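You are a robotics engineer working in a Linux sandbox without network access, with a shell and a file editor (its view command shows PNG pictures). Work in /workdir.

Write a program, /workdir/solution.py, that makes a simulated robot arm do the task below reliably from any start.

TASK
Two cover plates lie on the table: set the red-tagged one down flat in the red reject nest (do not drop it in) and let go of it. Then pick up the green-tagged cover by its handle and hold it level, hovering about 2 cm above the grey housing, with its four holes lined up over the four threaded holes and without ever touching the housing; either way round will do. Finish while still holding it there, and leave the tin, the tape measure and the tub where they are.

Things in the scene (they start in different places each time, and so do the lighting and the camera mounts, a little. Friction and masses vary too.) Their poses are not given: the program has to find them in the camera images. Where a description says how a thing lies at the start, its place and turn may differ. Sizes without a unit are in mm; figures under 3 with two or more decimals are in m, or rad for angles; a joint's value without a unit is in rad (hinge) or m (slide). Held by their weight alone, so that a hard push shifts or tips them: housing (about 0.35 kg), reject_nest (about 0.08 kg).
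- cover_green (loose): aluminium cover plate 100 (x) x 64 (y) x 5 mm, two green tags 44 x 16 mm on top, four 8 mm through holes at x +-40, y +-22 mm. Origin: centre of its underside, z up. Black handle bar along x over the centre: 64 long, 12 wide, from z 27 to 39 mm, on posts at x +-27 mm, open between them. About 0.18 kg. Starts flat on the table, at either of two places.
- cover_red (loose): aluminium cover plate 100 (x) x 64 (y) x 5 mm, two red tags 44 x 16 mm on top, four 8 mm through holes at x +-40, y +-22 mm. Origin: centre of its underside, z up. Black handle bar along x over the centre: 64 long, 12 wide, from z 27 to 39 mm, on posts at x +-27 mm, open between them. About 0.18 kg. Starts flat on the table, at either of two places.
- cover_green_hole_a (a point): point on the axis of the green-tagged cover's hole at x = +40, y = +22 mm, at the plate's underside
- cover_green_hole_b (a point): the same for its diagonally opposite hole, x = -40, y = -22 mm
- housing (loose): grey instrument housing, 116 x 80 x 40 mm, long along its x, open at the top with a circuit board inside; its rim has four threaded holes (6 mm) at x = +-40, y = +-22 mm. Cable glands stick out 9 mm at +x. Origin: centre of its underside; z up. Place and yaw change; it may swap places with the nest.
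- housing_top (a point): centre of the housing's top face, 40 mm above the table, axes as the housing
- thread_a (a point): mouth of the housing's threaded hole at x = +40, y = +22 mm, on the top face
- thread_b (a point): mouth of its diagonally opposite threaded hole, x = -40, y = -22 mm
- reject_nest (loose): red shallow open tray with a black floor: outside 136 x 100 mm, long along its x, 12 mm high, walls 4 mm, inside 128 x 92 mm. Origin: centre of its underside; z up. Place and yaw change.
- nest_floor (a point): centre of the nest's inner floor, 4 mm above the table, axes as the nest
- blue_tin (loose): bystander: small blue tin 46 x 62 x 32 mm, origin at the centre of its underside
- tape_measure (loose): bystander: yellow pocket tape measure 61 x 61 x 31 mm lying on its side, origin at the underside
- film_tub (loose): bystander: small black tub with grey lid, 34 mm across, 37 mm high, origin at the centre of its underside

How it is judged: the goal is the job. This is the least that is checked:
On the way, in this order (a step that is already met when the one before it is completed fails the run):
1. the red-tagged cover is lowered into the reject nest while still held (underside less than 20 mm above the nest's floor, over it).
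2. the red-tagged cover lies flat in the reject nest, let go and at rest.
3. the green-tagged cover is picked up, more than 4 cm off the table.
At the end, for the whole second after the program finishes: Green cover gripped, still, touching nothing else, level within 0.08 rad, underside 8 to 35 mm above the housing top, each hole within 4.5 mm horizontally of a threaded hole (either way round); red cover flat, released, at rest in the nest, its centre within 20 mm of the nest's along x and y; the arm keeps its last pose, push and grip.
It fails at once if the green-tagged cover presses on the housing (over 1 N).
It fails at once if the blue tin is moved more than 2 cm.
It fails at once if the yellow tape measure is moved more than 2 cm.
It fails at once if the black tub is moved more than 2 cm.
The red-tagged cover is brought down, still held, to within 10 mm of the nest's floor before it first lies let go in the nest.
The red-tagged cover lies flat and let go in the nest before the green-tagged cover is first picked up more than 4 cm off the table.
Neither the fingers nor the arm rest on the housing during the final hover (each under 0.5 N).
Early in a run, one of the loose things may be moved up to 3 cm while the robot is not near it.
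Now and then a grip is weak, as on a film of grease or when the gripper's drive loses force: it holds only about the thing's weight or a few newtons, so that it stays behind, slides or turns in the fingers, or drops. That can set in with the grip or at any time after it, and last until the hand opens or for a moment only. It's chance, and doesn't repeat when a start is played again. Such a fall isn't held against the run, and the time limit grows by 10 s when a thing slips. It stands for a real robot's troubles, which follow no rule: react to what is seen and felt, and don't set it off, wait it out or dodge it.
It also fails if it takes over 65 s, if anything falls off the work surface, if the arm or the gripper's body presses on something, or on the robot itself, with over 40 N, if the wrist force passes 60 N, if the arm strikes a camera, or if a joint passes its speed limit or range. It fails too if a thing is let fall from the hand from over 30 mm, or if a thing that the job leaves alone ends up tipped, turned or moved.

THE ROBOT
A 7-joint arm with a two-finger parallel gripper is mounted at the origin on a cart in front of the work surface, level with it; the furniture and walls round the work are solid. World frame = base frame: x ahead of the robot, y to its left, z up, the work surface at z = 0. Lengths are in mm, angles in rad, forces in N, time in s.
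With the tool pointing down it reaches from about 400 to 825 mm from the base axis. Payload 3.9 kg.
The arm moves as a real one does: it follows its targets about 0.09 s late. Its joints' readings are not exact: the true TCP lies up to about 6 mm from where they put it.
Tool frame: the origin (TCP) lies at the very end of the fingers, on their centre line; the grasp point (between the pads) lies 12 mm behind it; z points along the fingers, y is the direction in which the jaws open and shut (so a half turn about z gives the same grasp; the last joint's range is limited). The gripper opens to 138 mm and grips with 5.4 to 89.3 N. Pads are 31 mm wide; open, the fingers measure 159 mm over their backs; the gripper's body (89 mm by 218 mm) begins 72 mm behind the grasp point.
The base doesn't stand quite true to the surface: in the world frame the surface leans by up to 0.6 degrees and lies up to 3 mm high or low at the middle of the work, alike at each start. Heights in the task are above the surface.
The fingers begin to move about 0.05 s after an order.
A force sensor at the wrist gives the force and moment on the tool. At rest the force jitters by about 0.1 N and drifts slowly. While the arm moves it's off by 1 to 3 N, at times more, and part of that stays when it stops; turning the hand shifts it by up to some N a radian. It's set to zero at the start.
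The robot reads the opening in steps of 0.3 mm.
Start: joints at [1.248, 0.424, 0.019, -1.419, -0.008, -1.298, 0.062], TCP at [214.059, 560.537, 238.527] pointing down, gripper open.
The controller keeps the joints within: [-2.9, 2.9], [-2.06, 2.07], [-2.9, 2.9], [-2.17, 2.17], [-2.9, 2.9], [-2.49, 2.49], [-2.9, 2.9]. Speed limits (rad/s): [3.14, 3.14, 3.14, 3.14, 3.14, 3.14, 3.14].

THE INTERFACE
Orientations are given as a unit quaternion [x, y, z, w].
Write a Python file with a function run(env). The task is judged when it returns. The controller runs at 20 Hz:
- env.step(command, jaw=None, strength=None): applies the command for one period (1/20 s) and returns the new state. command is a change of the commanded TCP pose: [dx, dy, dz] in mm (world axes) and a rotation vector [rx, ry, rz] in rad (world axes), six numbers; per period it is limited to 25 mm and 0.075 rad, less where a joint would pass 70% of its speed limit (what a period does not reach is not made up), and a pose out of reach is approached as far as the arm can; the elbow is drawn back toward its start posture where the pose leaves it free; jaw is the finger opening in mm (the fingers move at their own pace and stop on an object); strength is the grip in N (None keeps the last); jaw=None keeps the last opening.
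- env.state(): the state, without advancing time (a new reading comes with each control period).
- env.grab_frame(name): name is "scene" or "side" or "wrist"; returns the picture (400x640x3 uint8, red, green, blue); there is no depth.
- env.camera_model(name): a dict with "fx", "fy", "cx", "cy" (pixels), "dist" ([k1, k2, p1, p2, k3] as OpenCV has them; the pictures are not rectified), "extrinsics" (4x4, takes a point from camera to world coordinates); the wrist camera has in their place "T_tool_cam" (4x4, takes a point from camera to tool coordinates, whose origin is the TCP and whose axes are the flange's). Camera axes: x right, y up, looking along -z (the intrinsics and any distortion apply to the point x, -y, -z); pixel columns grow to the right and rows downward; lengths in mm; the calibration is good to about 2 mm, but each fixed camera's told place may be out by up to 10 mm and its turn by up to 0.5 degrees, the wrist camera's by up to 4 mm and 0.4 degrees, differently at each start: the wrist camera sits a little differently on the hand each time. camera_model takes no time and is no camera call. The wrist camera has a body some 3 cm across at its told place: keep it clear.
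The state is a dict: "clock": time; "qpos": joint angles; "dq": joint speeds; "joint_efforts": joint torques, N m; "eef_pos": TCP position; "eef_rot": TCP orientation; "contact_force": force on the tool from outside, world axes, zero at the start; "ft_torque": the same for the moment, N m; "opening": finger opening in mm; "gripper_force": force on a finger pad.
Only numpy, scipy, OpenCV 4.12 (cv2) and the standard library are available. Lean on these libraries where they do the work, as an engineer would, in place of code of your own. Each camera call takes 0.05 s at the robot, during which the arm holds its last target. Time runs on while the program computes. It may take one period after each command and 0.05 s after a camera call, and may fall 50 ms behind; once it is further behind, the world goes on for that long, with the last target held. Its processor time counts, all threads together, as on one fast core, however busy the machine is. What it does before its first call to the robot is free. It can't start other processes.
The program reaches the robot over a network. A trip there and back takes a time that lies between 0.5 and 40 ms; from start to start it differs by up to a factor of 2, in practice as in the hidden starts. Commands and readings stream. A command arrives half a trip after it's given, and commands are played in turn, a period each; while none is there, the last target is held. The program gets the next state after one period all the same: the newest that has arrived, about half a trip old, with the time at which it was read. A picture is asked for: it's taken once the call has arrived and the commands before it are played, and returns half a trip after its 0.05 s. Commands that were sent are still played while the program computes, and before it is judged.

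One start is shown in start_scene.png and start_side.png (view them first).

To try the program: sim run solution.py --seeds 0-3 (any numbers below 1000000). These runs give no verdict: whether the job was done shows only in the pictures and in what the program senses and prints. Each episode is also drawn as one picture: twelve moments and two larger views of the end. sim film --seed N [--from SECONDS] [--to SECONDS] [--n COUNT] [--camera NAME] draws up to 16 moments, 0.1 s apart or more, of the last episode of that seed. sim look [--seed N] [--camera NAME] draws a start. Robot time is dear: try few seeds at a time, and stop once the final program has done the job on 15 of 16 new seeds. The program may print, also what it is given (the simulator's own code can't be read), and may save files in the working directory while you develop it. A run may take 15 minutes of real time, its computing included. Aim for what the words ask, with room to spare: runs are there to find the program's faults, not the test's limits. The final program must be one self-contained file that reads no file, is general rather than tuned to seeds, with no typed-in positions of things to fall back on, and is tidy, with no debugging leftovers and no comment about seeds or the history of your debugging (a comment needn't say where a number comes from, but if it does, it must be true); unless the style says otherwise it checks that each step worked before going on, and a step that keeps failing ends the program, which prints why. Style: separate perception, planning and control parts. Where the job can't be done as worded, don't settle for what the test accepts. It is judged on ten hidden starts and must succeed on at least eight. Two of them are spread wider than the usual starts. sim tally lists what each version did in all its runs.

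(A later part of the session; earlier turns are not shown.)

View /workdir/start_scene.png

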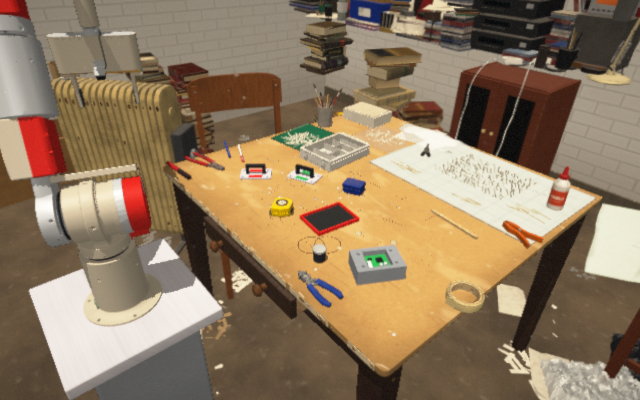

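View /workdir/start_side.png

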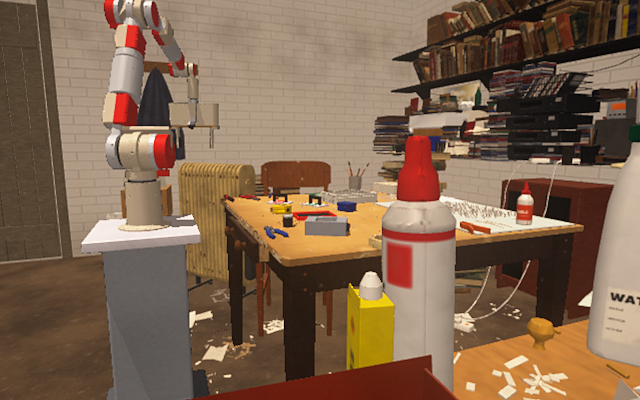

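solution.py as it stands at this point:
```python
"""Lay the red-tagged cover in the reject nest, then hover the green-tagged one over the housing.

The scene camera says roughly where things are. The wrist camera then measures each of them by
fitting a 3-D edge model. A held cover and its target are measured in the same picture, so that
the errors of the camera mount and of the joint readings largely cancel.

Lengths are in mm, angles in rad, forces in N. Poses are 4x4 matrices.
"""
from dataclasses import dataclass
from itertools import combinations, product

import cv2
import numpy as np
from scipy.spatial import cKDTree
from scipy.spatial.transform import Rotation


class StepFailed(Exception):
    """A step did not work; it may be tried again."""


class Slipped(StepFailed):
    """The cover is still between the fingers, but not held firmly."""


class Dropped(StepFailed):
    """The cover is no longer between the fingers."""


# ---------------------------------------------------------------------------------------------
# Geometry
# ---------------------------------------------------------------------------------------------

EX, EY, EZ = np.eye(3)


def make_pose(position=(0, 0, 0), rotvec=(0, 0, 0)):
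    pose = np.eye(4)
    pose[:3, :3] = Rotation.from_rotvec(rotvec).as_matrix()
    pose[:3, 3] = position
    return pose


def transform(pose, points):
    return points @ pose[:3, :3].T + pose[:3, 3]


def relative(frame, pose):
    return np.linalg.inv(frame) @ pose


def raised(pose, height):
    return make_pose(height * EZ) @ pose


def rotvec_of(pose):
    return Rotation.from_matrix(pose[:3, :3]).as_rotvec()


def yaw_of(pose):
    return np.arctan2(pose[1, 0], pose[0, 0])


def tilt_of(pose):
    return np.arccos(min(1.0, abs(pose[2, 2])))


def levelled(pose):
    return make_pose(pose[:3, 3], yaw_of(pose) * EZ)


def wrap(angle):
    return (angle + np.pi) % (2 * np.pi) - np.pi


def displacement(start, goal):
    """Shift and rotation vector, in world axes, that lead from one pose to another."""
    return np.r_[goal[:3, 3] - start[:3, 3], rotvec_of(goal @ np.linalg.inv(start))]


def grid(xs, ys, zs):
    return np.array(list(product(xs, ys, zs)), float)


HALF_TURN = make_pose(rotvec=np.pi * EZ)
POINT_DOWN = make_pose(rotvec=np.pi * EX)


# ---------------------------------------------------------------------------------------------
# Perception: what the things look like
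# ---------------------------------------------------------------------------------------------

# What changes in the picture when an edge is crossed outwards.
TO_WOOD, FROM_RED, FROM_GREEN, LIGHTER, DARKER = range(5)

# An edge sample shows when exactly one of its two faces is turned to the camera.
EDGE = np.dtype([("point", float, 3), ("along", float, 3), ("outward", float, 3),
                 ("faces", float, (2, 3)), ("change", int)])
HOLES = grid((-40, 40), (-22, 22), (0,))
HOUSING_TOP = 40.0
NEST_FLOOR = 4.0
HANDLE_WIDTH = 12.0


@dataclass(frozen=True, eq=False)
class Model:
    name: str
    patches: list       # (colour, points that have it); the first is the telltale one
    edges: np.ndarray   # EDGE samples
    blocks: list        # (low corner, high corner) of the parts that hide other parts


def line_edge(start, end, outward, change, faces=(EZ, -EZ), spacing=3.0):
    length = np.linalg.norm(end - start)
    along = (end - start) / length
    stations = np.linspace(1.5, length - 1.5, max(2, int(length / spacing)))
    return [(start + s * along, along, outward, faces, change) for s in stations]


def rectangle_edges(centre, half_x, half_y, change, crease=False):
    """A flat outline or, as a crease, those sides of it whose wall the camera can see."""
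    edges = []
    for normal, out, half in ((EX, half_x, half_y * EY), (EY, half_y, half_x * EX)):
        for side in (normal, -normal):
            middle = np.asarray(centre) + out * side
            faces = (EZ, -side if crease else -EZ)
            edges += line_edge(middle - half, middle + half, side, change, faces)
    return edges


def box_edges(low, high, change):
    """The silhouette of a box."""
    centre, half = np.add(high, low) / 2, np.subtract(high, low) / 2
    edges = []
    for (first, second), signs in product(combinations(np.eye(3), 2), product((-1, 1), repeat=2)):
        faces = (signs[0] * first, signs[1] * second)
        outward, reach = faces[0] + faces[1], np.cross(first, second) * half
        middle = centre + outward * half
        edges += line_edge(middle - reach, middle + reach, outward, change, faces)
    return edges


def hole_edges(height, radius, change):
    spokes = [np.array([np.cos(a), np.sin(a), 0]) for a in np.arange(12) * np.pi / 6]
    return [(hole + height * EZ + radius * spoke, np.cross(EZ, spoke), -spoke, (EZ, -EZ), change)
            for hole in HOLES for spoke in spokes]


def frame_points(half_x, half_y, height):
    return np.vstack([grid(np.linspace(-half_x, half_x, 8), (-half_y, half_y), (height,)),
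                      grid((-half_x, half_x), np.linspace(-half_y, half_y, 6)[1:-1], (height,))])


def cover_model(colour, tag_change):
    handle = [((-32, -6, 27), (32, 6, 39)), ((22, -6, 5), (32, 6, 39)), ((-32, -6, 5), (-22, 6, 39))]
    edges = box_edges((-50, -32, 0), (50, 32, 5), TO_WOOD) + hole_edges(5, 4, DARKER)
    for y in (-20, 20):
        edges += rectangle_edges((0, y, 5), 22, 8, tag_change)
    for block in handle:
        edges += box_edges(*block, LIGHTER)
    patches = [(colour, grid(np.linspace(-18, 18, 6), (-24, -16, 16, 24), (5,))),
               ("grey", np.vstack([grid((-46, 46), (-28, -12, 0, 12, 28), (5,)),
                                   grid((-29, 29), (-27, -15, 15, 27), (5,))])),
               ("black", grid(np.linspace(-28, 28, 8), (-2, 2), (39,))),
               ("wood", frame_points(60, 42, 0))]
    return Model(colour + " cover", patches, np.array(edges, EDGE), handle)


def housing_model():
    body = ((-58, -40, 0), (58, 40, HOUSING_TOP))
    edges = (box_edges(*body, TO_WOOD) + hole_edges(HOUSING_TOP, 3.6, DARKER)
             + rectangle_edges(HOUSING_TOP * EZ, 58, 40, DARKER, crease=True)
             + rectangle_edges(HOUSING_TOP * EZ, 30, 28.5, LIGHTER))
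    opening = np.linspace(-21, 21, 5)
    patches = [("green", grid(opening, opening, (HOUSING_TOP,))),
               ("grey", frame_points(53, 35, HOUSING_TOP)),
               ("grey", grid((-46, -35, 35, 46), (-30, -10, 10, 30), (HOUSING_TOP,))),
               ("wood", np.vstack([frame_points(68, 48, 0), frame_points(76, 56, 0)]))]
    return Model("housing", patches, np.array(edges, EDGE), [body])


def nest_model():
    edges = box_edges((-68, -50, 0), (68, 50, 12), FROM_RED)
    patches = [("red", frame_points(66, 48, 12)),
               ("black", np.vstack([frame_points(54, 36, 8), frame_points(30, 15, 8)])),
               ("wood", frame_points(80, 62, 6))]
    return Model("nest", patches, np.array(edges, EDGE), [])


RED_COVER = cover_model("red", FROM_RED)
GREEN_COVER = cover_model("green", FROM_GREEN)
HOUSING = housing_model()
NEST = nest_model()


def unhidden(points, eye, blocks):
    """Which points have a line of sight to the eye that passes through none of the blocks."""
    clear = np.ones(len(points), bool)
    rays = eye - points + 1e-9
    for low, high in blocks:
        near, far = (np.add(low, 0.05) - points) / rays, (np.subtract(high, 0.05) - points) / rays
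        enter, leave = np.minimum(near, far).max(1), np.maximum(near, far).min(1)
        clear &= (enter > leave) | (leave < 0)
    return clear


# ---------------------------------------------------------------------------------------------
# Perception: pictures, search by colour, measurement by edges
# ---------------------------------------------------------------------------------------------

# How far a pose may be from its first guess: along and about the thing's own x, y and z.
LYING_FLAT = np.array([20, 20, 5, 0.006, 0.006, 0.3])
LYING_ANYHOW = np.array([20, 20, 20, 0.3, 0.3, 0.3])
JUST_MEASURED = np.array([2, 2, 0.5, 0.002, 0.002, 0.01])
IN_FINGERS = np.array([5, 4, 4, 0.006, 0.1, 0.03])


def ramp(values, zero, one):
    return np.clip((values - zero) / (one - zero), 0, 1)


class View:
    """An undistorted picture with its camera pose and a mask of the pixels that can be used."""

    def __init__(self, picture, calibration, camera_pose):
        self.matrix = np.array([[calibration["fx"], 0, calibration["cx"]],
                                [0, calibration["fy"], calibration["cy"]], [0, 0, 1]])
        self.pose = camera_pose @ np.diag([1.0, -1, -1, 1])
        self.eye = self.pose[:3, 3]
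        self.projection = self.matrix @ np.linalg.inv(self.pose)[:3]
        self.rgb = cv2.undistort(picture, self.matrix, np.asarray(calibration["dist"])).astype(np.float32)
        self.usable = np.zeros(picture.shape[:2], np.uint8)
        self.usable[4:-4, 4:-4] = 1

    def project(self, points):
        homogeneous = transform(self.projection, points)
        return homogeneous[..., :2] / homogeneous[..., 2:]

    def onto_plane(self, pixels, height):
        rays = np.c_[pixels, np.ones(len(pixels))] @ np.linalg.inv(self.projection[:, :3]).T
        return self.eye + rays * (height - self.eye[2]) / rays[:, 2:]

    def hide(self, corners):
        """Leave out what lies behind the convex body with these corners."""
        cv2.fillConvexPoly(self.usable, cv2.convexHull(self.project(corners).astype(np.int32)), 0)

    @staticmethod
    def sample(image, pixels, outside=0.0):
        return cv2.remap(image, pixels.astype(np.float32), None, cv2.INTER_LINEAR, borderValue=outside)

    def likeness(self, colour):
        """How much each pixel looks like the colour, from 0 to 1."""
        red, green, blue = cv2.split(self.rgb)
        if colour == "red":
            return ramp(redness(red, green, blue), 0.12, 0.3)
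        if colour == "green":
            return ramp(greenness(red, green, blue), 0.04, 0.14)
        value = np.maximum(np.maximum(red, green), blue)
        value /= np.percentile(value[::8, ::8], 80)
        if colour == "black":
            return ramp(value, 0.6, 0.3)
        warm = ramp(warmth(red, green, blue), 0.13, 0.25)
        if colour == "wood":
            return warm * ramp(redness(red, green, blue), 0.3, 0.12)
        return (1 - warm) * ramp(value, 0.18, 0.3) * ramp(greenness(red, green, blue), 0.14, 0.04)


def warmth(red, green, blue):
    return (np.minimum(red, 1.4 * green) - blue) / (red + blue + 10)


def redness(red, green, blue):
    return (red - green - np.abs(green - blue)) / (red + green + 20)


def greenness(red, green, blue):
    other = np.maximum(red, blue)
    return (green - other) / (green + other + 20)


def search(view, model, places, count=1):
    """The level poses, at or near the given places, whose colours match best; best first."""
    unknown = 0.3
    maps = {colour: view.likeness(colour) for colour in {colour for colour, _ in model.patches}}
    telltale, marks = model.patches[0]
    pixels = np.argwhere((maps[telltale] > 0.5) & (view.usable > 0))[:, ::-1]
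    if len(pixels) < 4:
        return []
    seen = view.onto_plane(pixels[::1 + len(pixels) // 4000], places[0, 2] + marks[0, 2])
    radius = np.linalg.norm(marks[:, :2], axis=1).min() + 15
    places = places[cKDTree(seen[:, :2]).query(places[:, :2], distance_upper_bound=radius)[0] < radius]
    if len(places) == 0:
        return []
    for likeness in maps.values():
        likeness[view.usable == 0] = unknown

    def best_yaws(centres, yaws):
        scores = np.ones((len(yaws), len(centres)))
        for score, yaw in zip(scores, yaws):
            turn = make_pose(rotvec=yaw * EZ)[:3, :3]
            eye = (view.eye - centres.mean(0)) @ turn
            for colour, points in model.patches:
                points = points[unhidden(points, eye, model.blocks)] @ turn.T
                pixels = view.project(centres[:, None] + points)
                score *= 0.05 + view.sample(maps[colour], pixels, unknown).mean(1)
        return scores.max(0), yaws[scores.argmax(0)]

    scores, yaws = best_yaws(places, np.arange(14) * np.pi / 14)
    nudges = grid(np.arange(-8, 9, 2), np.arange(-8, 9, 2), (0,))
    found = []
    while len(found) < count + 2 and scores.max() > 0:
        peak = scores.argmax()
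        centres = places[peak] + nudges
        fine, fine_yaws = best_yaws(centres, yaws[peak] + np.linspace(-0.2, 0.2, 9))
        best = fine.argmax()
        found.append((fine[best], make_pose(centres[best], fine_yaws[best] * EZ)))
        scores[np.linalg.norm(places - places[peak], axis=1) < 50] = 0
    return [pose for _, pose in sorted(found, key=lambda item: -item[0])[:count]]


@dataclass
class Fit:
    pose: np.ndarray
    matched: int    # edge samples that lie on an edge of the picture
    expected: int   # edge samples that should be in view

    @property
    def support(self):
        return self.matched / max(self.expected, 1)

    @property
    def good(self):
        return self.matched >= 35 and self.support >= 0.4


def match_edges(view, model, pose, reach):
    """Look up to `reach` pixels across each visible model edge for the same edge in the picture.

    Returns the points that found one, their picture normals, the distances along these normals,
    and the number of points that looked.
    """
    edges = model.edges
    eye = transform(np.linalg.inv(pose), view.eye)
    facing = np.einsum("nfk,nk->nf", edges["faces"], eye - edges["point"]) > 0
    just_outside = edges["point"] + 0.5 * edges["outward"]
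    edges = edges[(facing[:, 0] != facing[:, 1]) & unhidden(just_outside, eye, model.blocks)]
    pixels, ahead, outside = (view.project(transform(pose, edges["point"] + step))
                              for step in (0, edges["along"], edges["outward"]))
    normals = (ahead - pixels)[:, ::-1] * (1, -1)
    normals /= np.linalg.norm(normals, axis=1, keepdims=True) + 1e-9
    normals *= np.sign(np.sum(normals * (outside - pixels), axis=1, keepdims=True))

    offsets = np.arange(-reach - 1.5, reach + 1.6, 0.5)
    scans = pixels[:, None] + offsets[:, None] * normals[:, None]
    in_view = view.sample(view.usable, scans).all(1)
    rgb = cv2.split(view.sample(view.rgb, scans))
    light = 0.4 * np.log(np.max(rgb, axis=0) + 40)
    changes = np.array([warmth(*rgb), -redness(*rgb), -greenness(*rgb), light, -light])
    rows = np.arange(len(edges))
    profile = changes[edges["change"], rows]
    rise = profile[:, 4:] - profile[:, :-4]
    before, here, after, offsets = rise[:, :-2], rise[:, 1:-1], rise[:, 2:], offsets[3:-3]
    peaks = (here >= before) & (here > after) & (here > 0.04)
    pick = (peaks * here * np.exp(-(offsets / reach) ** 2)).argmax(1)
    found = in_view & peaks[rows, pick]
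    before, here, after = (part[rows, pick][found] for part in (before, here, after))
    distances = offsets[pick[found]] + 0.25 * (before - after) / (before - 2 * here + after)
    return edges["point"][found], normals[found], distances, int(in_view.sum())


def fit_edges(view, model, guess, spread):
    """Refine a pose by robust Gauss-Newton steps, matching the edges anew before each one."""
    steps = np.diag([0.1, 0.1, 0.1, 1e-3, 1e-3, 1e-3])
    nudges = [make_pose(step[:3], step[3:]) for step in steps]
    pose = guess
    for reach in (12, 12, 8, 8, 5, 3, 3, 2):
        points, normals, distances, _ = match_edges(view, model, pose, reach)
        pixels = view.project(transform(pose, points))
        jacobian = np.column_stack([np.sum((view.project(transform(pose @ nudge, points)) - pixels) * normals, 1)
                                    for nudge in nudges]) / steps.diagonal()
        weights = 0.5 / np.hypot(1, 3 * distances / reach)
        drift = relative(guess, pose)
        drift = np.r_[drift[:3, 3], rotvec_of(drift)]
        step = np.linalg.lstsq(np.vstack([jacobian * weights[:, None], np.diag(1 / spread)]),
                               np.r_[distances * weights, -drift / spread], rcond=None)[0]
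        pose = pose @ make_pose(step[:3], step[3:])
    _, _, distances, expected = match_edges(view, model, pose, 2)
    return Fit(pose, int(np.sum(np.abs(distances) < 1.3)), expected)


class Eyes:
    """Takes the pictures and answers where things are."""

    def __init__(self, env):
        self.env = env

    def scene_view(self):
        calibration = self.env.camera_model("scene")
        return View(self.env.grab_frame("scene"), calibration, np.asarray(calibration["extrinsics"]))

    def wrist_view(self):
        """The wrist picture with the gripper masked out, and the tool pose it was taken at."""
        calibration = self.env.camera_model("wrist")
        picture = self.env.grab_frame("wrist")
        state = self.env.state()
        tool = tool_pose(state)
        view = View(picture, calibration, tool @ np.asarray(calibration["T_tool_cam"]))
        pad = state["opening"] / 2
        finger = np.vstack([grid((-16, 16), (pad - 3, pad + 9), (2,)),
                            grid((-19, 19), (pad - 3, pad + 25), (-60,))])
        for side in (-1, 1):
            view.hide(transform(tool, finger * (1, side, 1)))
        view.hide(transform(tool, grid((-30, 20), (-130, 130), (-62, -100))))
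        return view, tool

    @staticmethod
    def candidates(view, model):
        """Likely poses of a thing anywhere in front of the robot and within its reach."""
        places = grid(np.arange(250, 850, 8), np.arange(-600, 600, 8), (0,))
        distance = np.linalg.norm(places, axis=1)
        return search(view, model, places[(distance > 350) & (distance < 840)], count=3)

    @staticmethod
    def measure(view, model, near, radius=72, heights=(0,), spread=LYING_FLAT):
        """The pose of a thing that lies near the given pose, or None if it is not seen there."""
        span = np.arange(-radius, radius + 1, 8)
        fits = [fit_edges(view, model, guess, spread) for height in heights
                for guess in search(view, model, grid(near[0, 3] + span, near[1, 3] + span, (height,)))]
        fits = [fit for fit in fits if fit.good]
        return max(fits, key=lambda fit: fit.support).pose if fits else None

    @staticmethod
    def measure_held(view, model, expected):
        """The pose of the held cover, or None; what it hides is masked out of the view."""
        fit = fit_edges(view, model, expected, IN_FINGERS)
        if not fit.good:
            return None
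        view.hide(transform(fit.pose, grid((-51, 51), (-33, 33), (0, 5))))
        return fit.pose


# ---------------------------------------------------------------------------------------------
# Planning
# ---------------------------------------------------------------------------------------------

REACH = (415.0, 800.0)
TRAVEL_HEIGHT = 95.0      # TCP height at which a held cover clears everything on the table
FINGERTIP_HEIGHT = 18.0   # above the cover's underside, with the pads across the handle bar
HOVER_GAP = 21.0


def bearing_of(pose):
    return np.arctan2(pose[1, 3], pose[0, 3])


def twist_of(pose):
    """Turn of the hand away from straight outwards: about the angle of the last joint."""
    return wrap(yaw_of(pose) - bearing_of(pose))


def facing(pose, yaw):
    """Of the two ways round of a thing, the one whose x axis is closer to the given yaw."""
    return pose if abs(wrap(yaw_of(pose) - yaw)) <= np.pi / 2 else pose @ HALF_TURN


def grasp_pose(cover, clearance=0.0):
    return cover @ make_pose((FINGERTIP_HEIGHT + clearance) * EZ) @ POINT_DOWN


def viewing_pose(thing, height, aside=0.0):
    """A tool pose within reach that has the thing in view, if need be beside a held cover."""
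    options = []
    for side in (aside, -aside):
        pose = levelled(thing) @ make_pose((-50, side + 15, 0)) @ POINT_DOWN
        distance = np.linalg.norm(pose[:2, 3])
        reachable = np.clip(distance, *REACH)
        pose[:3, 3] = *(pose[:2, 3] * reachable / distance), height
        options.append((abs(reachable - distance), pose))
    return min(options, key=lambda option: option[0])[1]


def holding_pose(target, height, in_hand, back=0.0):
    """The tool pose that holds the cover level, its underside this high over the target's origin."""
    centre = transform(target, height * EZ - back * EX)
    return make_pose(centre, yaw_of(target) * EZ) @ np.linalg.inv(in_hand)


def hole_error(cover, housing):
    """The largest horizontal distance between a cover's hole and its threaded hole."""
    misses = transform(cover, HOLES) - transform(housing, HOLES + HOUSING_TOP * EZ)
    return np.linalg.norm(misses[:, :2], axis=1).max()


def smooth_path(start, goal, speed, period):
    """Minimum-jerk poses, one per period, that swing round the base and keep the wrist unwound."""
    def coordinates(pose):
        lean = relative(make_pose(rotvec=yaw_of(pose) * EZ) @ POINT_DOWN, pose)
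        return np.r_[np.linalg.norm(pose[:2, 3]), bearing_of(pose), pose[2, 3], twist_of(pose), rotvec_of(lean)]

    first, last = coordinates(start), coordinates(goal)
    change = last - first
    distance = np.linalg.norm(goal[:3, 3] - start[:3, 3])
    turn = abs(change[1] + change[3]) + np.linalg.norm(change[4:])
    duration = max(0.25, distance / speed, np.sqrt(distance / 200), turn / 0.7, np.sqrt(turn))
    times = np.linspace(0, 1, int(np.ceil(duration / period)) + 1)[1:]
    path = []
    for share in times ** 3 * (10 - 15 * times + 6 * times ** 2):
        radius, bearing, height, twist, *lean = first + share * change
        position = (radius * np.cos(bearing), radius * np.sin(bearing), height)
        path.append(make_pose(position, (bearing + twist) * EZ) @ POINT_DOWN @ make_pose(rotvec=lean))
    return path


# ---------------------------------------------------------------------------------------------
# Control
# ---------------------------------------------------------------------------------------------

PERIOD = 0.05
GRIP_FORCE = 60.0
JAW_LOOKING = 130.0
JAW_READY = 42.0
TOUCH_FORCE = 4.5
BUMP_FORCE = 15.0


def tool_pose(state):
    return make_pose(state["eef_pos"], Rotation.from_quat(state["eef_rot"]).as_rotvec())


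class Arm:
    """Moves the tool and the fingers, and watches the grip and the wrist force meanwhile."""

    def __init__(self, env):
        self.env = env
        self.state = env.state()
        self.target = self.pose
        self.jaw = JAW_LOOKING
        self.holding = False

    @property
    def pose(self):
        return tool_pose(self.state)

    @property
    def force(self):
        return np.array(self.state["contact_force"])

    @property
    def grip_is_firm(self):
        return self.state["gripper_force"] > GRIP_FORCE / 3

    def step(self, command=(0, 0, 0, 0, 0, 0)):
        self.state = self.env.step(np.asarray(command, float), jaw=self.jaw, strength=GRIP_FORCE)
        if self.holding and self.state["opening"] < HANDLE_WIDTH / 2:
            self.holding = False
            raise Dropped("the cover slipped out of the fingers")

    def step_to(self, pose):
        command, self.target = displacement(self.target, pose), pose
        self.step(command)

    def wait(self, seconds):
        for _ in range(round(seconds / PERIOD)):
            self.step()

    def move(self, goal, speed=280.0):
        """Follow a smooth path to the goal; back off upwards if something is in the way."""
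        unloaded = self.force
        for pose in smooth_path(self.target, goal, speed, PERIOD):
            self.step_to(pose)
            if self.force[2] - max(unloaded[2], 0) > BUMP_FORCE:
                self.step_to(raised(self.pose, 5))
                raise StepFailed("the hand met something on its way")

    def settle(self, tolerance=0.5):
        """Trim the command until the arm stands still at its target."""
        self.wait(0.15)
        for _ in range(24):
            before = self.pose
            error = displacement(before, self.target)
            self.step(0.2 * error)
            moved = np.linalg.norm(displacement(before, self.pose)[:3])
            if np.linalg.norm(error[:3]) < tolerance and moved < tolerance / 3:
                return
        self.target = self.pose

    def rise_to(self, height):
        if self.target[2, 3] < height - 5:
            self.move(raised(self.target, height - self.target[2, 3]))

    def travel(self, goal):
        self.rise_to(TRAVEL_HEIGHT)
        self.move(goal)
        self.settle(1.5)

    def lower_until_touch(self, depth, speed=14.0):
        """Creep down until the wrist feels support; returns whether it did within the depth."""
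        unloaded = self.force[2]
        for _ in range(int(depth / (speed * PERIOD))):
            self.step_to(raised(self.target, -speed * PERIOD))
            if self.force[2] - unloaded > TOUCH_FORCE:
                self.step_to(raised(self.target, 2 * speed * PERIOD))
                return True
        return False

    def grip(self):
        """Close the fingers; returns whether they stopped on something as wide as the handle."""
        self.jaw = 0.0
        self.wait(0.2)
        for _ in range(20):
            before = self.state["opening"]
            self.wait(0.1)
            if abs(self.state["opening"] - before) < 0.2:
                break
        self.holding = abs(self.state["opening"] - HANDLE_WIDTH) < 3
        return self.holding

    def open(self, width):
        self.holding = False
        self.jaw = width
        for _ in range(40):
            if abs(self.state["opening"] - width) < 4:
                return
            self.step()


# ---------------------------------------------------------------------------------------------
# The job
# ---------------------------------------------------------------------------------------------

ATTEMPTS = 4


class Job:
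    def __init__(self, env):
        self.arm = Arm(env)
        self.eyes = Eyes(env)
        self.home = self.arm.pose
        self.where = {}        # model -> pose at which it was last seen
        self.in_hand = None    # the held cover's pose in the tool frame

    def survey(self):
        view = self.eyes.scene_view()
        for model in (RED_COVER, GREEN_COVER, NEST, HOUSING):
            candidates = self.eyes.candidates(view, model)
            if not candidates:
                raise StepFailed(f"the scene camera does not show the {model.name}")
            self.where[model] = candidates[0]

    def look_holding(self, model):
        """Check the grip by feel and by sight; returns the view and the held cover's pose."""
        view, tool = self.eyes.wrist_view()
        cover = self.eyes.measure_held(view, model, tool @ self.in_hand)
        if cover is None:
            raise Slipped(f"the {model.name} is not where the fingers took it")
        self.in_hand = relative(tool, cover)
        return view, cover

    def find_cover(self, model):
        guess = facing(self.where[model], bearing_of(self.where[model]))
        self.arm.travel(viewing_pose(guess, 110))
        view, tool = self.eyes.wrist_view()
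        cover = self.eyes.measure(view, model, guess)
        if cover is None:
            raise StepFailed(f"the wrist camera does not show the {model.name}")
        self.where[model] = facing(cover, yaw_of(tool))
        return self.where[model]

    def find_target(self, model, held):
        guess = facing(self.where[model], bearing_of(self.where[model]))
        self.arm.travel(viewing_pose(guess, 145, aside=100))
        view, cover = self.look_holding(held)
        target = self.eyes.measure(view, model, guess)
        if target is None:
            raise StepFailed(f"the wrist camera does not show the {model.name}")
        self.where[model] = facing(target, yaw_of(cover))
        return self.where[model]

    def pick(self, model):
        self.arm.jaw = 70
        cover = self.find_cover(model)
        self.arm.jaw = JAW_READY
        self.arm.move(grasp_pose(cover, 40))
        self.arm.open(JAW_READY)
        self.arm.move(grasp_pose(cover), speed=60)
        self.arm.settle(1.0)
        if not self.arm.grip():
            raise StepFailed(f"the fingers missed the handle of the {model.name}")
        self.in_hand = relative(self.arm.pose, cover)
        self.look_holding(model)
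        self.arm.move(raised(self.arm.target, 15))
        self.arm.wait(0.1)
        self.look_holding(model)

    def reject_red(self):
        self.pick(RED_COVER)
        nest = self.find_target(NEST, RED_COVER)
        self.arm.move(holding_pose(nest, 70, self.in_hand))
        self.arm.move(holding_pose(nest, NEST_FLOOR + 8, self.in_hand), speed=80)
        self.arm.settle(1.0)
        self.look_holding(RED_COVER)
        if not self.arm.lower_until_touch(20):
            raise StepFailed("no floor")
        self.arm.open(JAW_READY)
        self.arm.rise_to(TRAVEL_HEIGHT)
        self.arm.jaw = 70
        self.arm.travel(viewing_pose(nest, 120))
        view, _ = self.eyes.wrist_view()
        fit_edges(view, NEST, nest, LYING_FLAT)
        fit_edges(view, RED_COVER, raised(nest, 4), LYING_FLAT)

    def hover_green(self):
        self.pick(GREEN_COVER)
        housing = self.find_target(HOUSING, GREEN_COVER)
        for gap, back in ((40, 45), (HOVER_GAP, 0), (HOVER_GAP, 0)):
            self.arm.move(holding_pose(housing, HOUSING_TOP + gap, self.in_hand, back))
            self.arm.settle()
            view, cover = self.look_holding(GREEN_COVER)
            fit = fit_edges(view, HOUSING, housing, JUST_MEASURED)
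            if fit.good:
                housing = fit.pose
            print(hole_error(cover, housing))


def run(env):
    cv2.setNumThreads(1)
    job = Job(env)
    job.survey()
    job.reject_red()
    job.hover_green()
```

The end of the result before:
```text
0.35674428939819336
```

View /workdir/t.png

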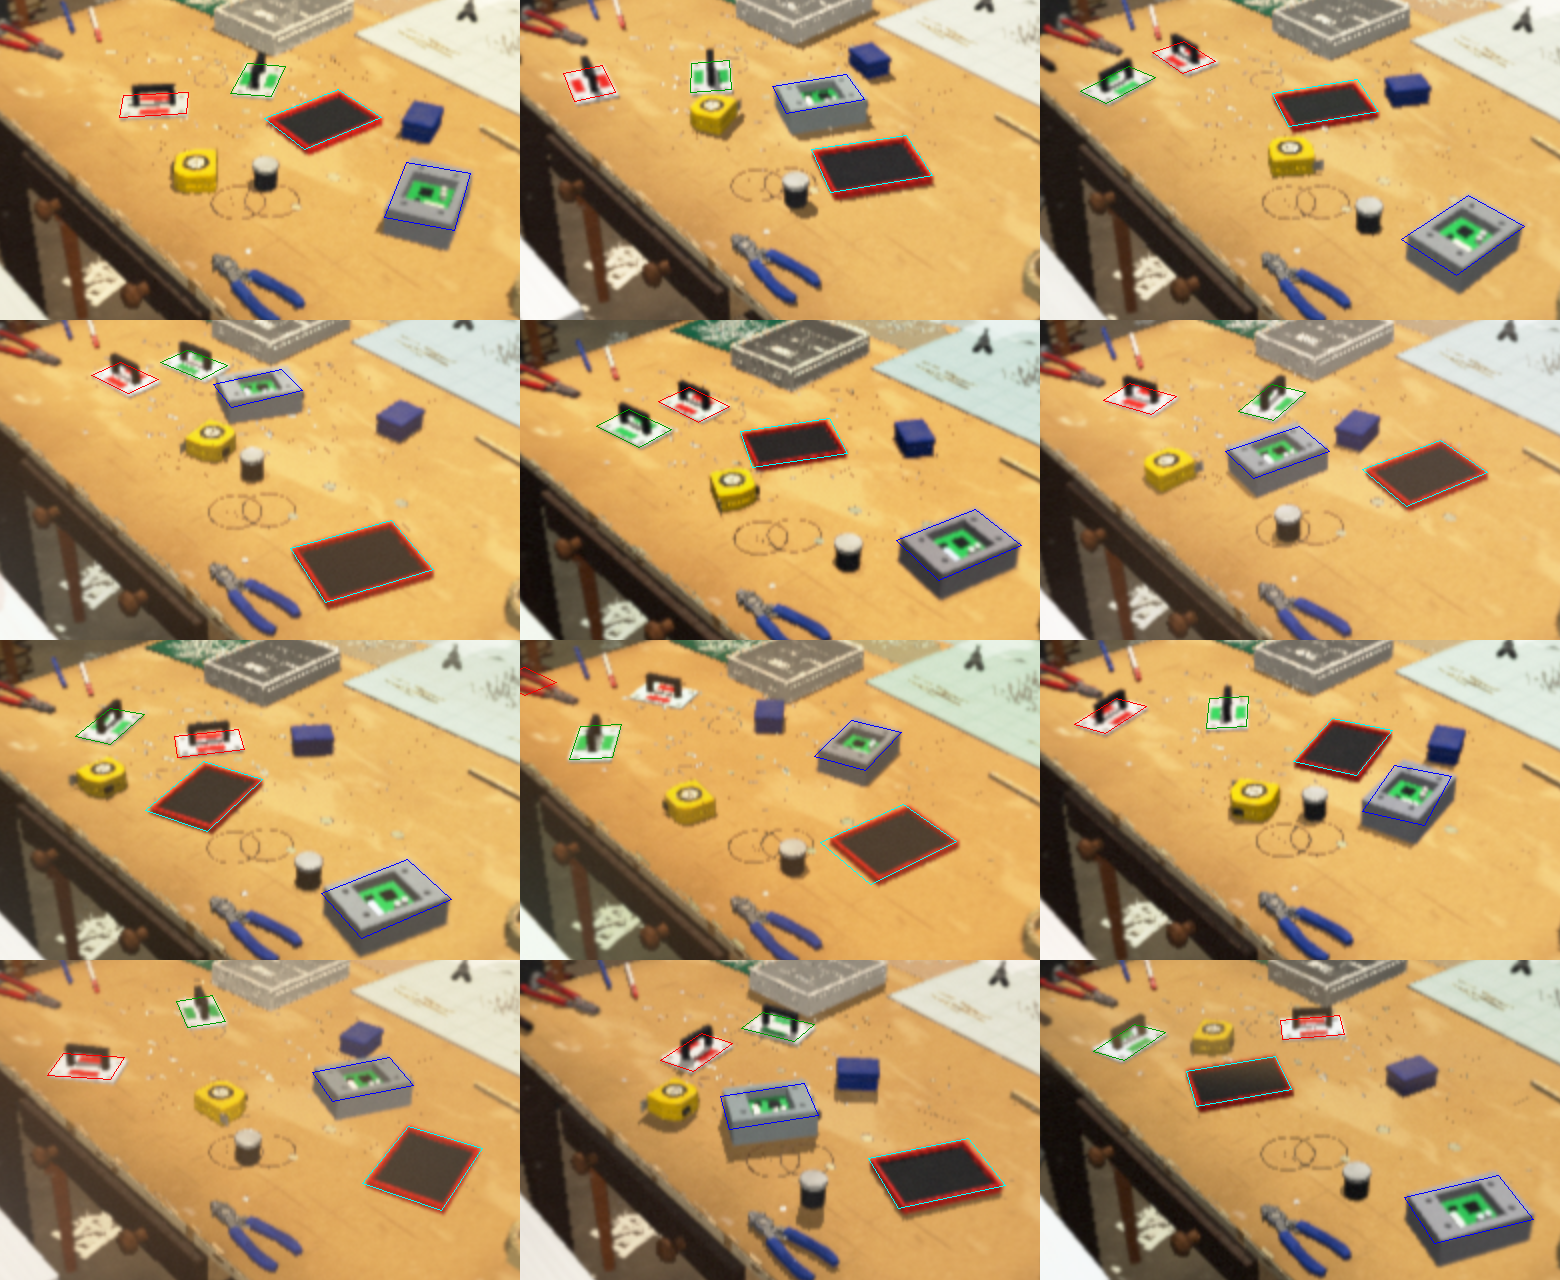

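```bash
cd /workdir; python3 - <<'E'
s=open('solution.py').read()
s=s.replace('''("grey", np.vstack([grid((-46, 46), (-28, -12, 0, 12, 28), (5,)),
                                   grid''','''("metal", np.vstack([grid((-46, 46), (-28, -12, 0, 12, 28), (5,)),
                                    grid''')
s=s.replace('''        return (1 - warm) * ramp(value, 0.18, 0.3) * ramp''','''        bright = ramp(value, 0.15, 0.95 if colour == "metal" else 0.3)
        return (1 - warm) * bright * ramp''')
s=s.replace("ramp(redness(red, green, blue), 0.12, 0.3)","ramp(redness(red, green, blue), 0.08, 0.24)").replace("ramp(value, 0.6, 0.3)","ramp(value, 0.7, 0.3)")
s=s.replace("(np.minimum(red, 1.4 * green) - blue)","(red - blue)").replace("warmth(red, green, blue):","warmth(red, _green, blue):")
open('solution.py','w').write(s)
t=s.replace("    return [pose for _, pose in sorted(found","    print(model.name,np.round(sorted([f[0] for f in found])[::-1][:2],3),end=' ')\n    return [pose for _, pose in sorted(found")
exec(t)
import pickle,glob
M,log=pickle.load(open(glob.glob('data/p_*')[0],'rb'))
for k in range(1,13):
    v=View(cv2.imread(f'pics/look_{k}.png')[...,::-1].copy(),M['scene'],M['scene']['extrinsics'])
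    for m in(RED_COVER,GREEN_COVER,NEST,HOUSING):print(Eyes.candidates(v,m)[0][:2,3],end=' ')
    print()
E
cat solution.py harness.py > dev.py; sim run dev.py --seeds 0; python3 show.py
```

View /workdir/m.png

```text
red cover [0.8  0.08] [464. 148.] green cover [1.044 0.08 ] [628.  96.] nest [0.936 0.281] [612. -66.] housing [0.941 0.247] [ 550. -312.] 
red cover [0.901 0.091] [406. 304.] green cover [0.896 0.029] [558. 182.] nest [1.022 0.263] [ 558. -172.] housing [0.744 0.228] [602. -24.] 
red cover [0.774 0.109] [540. 292.] green cover [0.698 0.076] [412. 288.] nest [0.746 0.219] [602.   6.] housing [0.891 0.238] [ 490. -354.] 
red cover [0.708 0.119] [516. 314.] green cover [0.582 0.065] [630. 270.] nest [0.962 0.279] [ 456. -288.] housing [0.71  0.227] [612.  78.] 
red cover [0.624 0.081] [522. 180.] green cover [0.864 0.205] [414. 184.] nest [0.725 0.223] [552. -24.] housing [0.805 0.236] [ 516. -354.] 
red cover [0.661 0.098] [448. 280.] green cover [0.617 0.103] [594. 120.] nest [0.747 0.273] [ 614. -186.] housing [0.76  0.219] [474. -42.] 
red cover [0.604 0.091] [526.  94.] green cover [0.543 0.212] [448. 248.] nest [0.808 0.253] [432. -22.] housing [0.828 0.208] [ 430. -352.] 
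red cover [0.428 0.092] [546. 302.] green cover [0.802 0.136] [382. 242.] nest [0.594 0.24 ] [ 514. -248.] housing [0.682 0.22 ] [622. -88.] 
red cover [0.775 0.135] [420. 324.] green cover [0.954 0.119] [562. 196.] nest [0.979 0.316] [616. -22.] housing [0.865 0.253] [ 562. -202.] 
red cover [0.663 0.075] [386. 218.] green cover [0.741 0.113] [622. 242.] nest [0.783 0.266] [ 558. -298.] housing [0.569 0.176] [ 618. -138.] 
red cover [0.598 0.079] [512. 156.] green cover [0.782 0.074] [656. 130.] nest [0.818 0.26 ] [ 540. -298.] housing [0.751 0.254] [462. -80.] 
red cover [0.619 0.083] [670. 112.] green cover [0.388 0.055] [430. 284.] nest [0.768 0.28 ] [478.  56.] housing [0.956 0.218] [ 474. -374.] 
seed 0: ran (33.19 s, 0.38 s of it while the program computed)
  peaks (forces smoothed over 0.04 s; joint_speed as a share of its limit): {'wrist_N': 5.24, 'joint_speed': 0.53}
  printed:
    41.34392735166114
    5.896213217124957
    2.241272366004988
    log 97443
seed 0 drawn, picture: /workdir/pics/film_3_0.png
1 run
1 4.3 red cover 257/349 world [475.8 151.3   4.3] yaw 2.732 tilt 0.002 hand [  46.1  -37.2 -105.7] [ 0.001 -0.004 -3.054] grip 0 69.9
2 6.8 red cover 104/153 world [475.1 149.6   3.8] yaw -0.410 tilt 0.044 hand [ -0.1  -1.2 -18.2] [ 0.004 -0.044  0.001] grip 60 11.7
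3 7.2 red cover 107/150 world [473.5 148.4  18.4] yaw -0.410 tilt 0.080 hand [  0.3  -1.1 -18.8] [ 0.006 -0.08   0.   ] grip 60 11.7
4 10.9 red cover 105/151 world [ 439.5 -321.9  125.9] yaw 0.224 tilt 0.076 hand [  0.   -1.  -19.5] [ 0.007 -0.074  0.   ] grip 60 11.7
4 10.9 nest 137/137 world [ 464.2 -216.4   -1.3] yaw 0.234 tilt 0.001 hand [  47.3   96.5 -146.6] [0.001 0.003 0.01 ] grip 60 11.7
5 13.9 red cover 66/154 world [ 463.8 -217.9    9.8] yaw 0.220 tilt 0.025 hand [ -0.8  -0.6 -21.3] [ 0.009 -0.047 -0.011] grip 60 11.7
6 17.0 nest 156/156 world [ 465.6 -216.2   -2.8] yaw 0.236 tilt 0.002 hand [  49.8  -14.5 -122.9] [-0.     0.003  0.003] grip 0 69.9
6 17.0 red cover 212/353 world [ 461.  -216.2   -2.2] yaw 0.235 tilt 0.001 hand [  45.4  -13.4 -122.2] [0.001 0.001 0.002] grip 0 69.9
7 19.8 green cover 271/343 world [391.1 242.7   4.2] yaw 0.772 tilt 0.001 hand [  22.3  -21.8 -105.6] [ 0.001 -0.002  0.   ] grip 0 69.9
8 21.9 green cover 119/158 world [391.8 242.3   3.8] yaw 0.772 tilt 0.035 hand [  1.2  -1.  -18. ] [ 0.002 -0.035  0.001] grip 60 11.7
9 22.4 green cover 113/159 world [393.4 243.2  17.2] yaw 0.770 tilt 0.048 hand [  1.5  -1.1 -17.9] [ 0.004 -0.047 -0.001] grip 60 11.7
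10 26.1 green cover 113/161 world [633.7  40.7 125.1] yaw -0.441 tilt 0.074 hand [  1.5  -1.  -20. ] [ 0.006 -0.072 -0.005] grip 60 11.7
10 26.1 housing 184/318 world [627.6 -75.9   0.8] yaw 2.661 tilt 0.002 hand [  45.  -109.3 -144.4] [0.004 0.003 3.097] grip 60 11.7
11 28.3 green cover 92/163 world [587.9 -60.9  81.6] yaw -0.492 tilt 0.017 hand [  1.5  -0.8 -20.6] [ 0.008 -0.052 -0.006] grip 60 11.7
11 28.3 housing 96/133 world [626.8 -73.4   0.9] yaw -0.478 tilt 0.002 hand [ 47.3   6.6 -98.3] [ 0.002 -0.068  0.007] grip 60 11.7
12 30.2 green cover 87/161 world [626.7 -69.8  62.5] yaw -0.474 tilt 0.027 hand [  1.2  -0.6 -21. ] [ 0.009 -0.077 -0.009] grip 60 11.7
12 30.2 housing 92/114 world [625.9 -75.3   0.9] yaw -0.481 tilt 0.002 hand [  6.   -5.6 -82.5] [ 0.005 -0.049 -0.016] grip 60 11.7
13 31.9 green cover 85/161 world [627.2 -68.6  63.3] yaw -0.474 tilt 0.010 hand [  1.4  -0.6 -21.1] [ 0.01  -0.084 -0.012] grip 60 11.7
13 31.9 housing 78/113 world [626.2 -70.6   0.8] yaw -0.475 tilt 0.002 hand [  5.9  -2.4 -83.4] [ 0.006 -0.073 -0.014] grip 60 11.7
```

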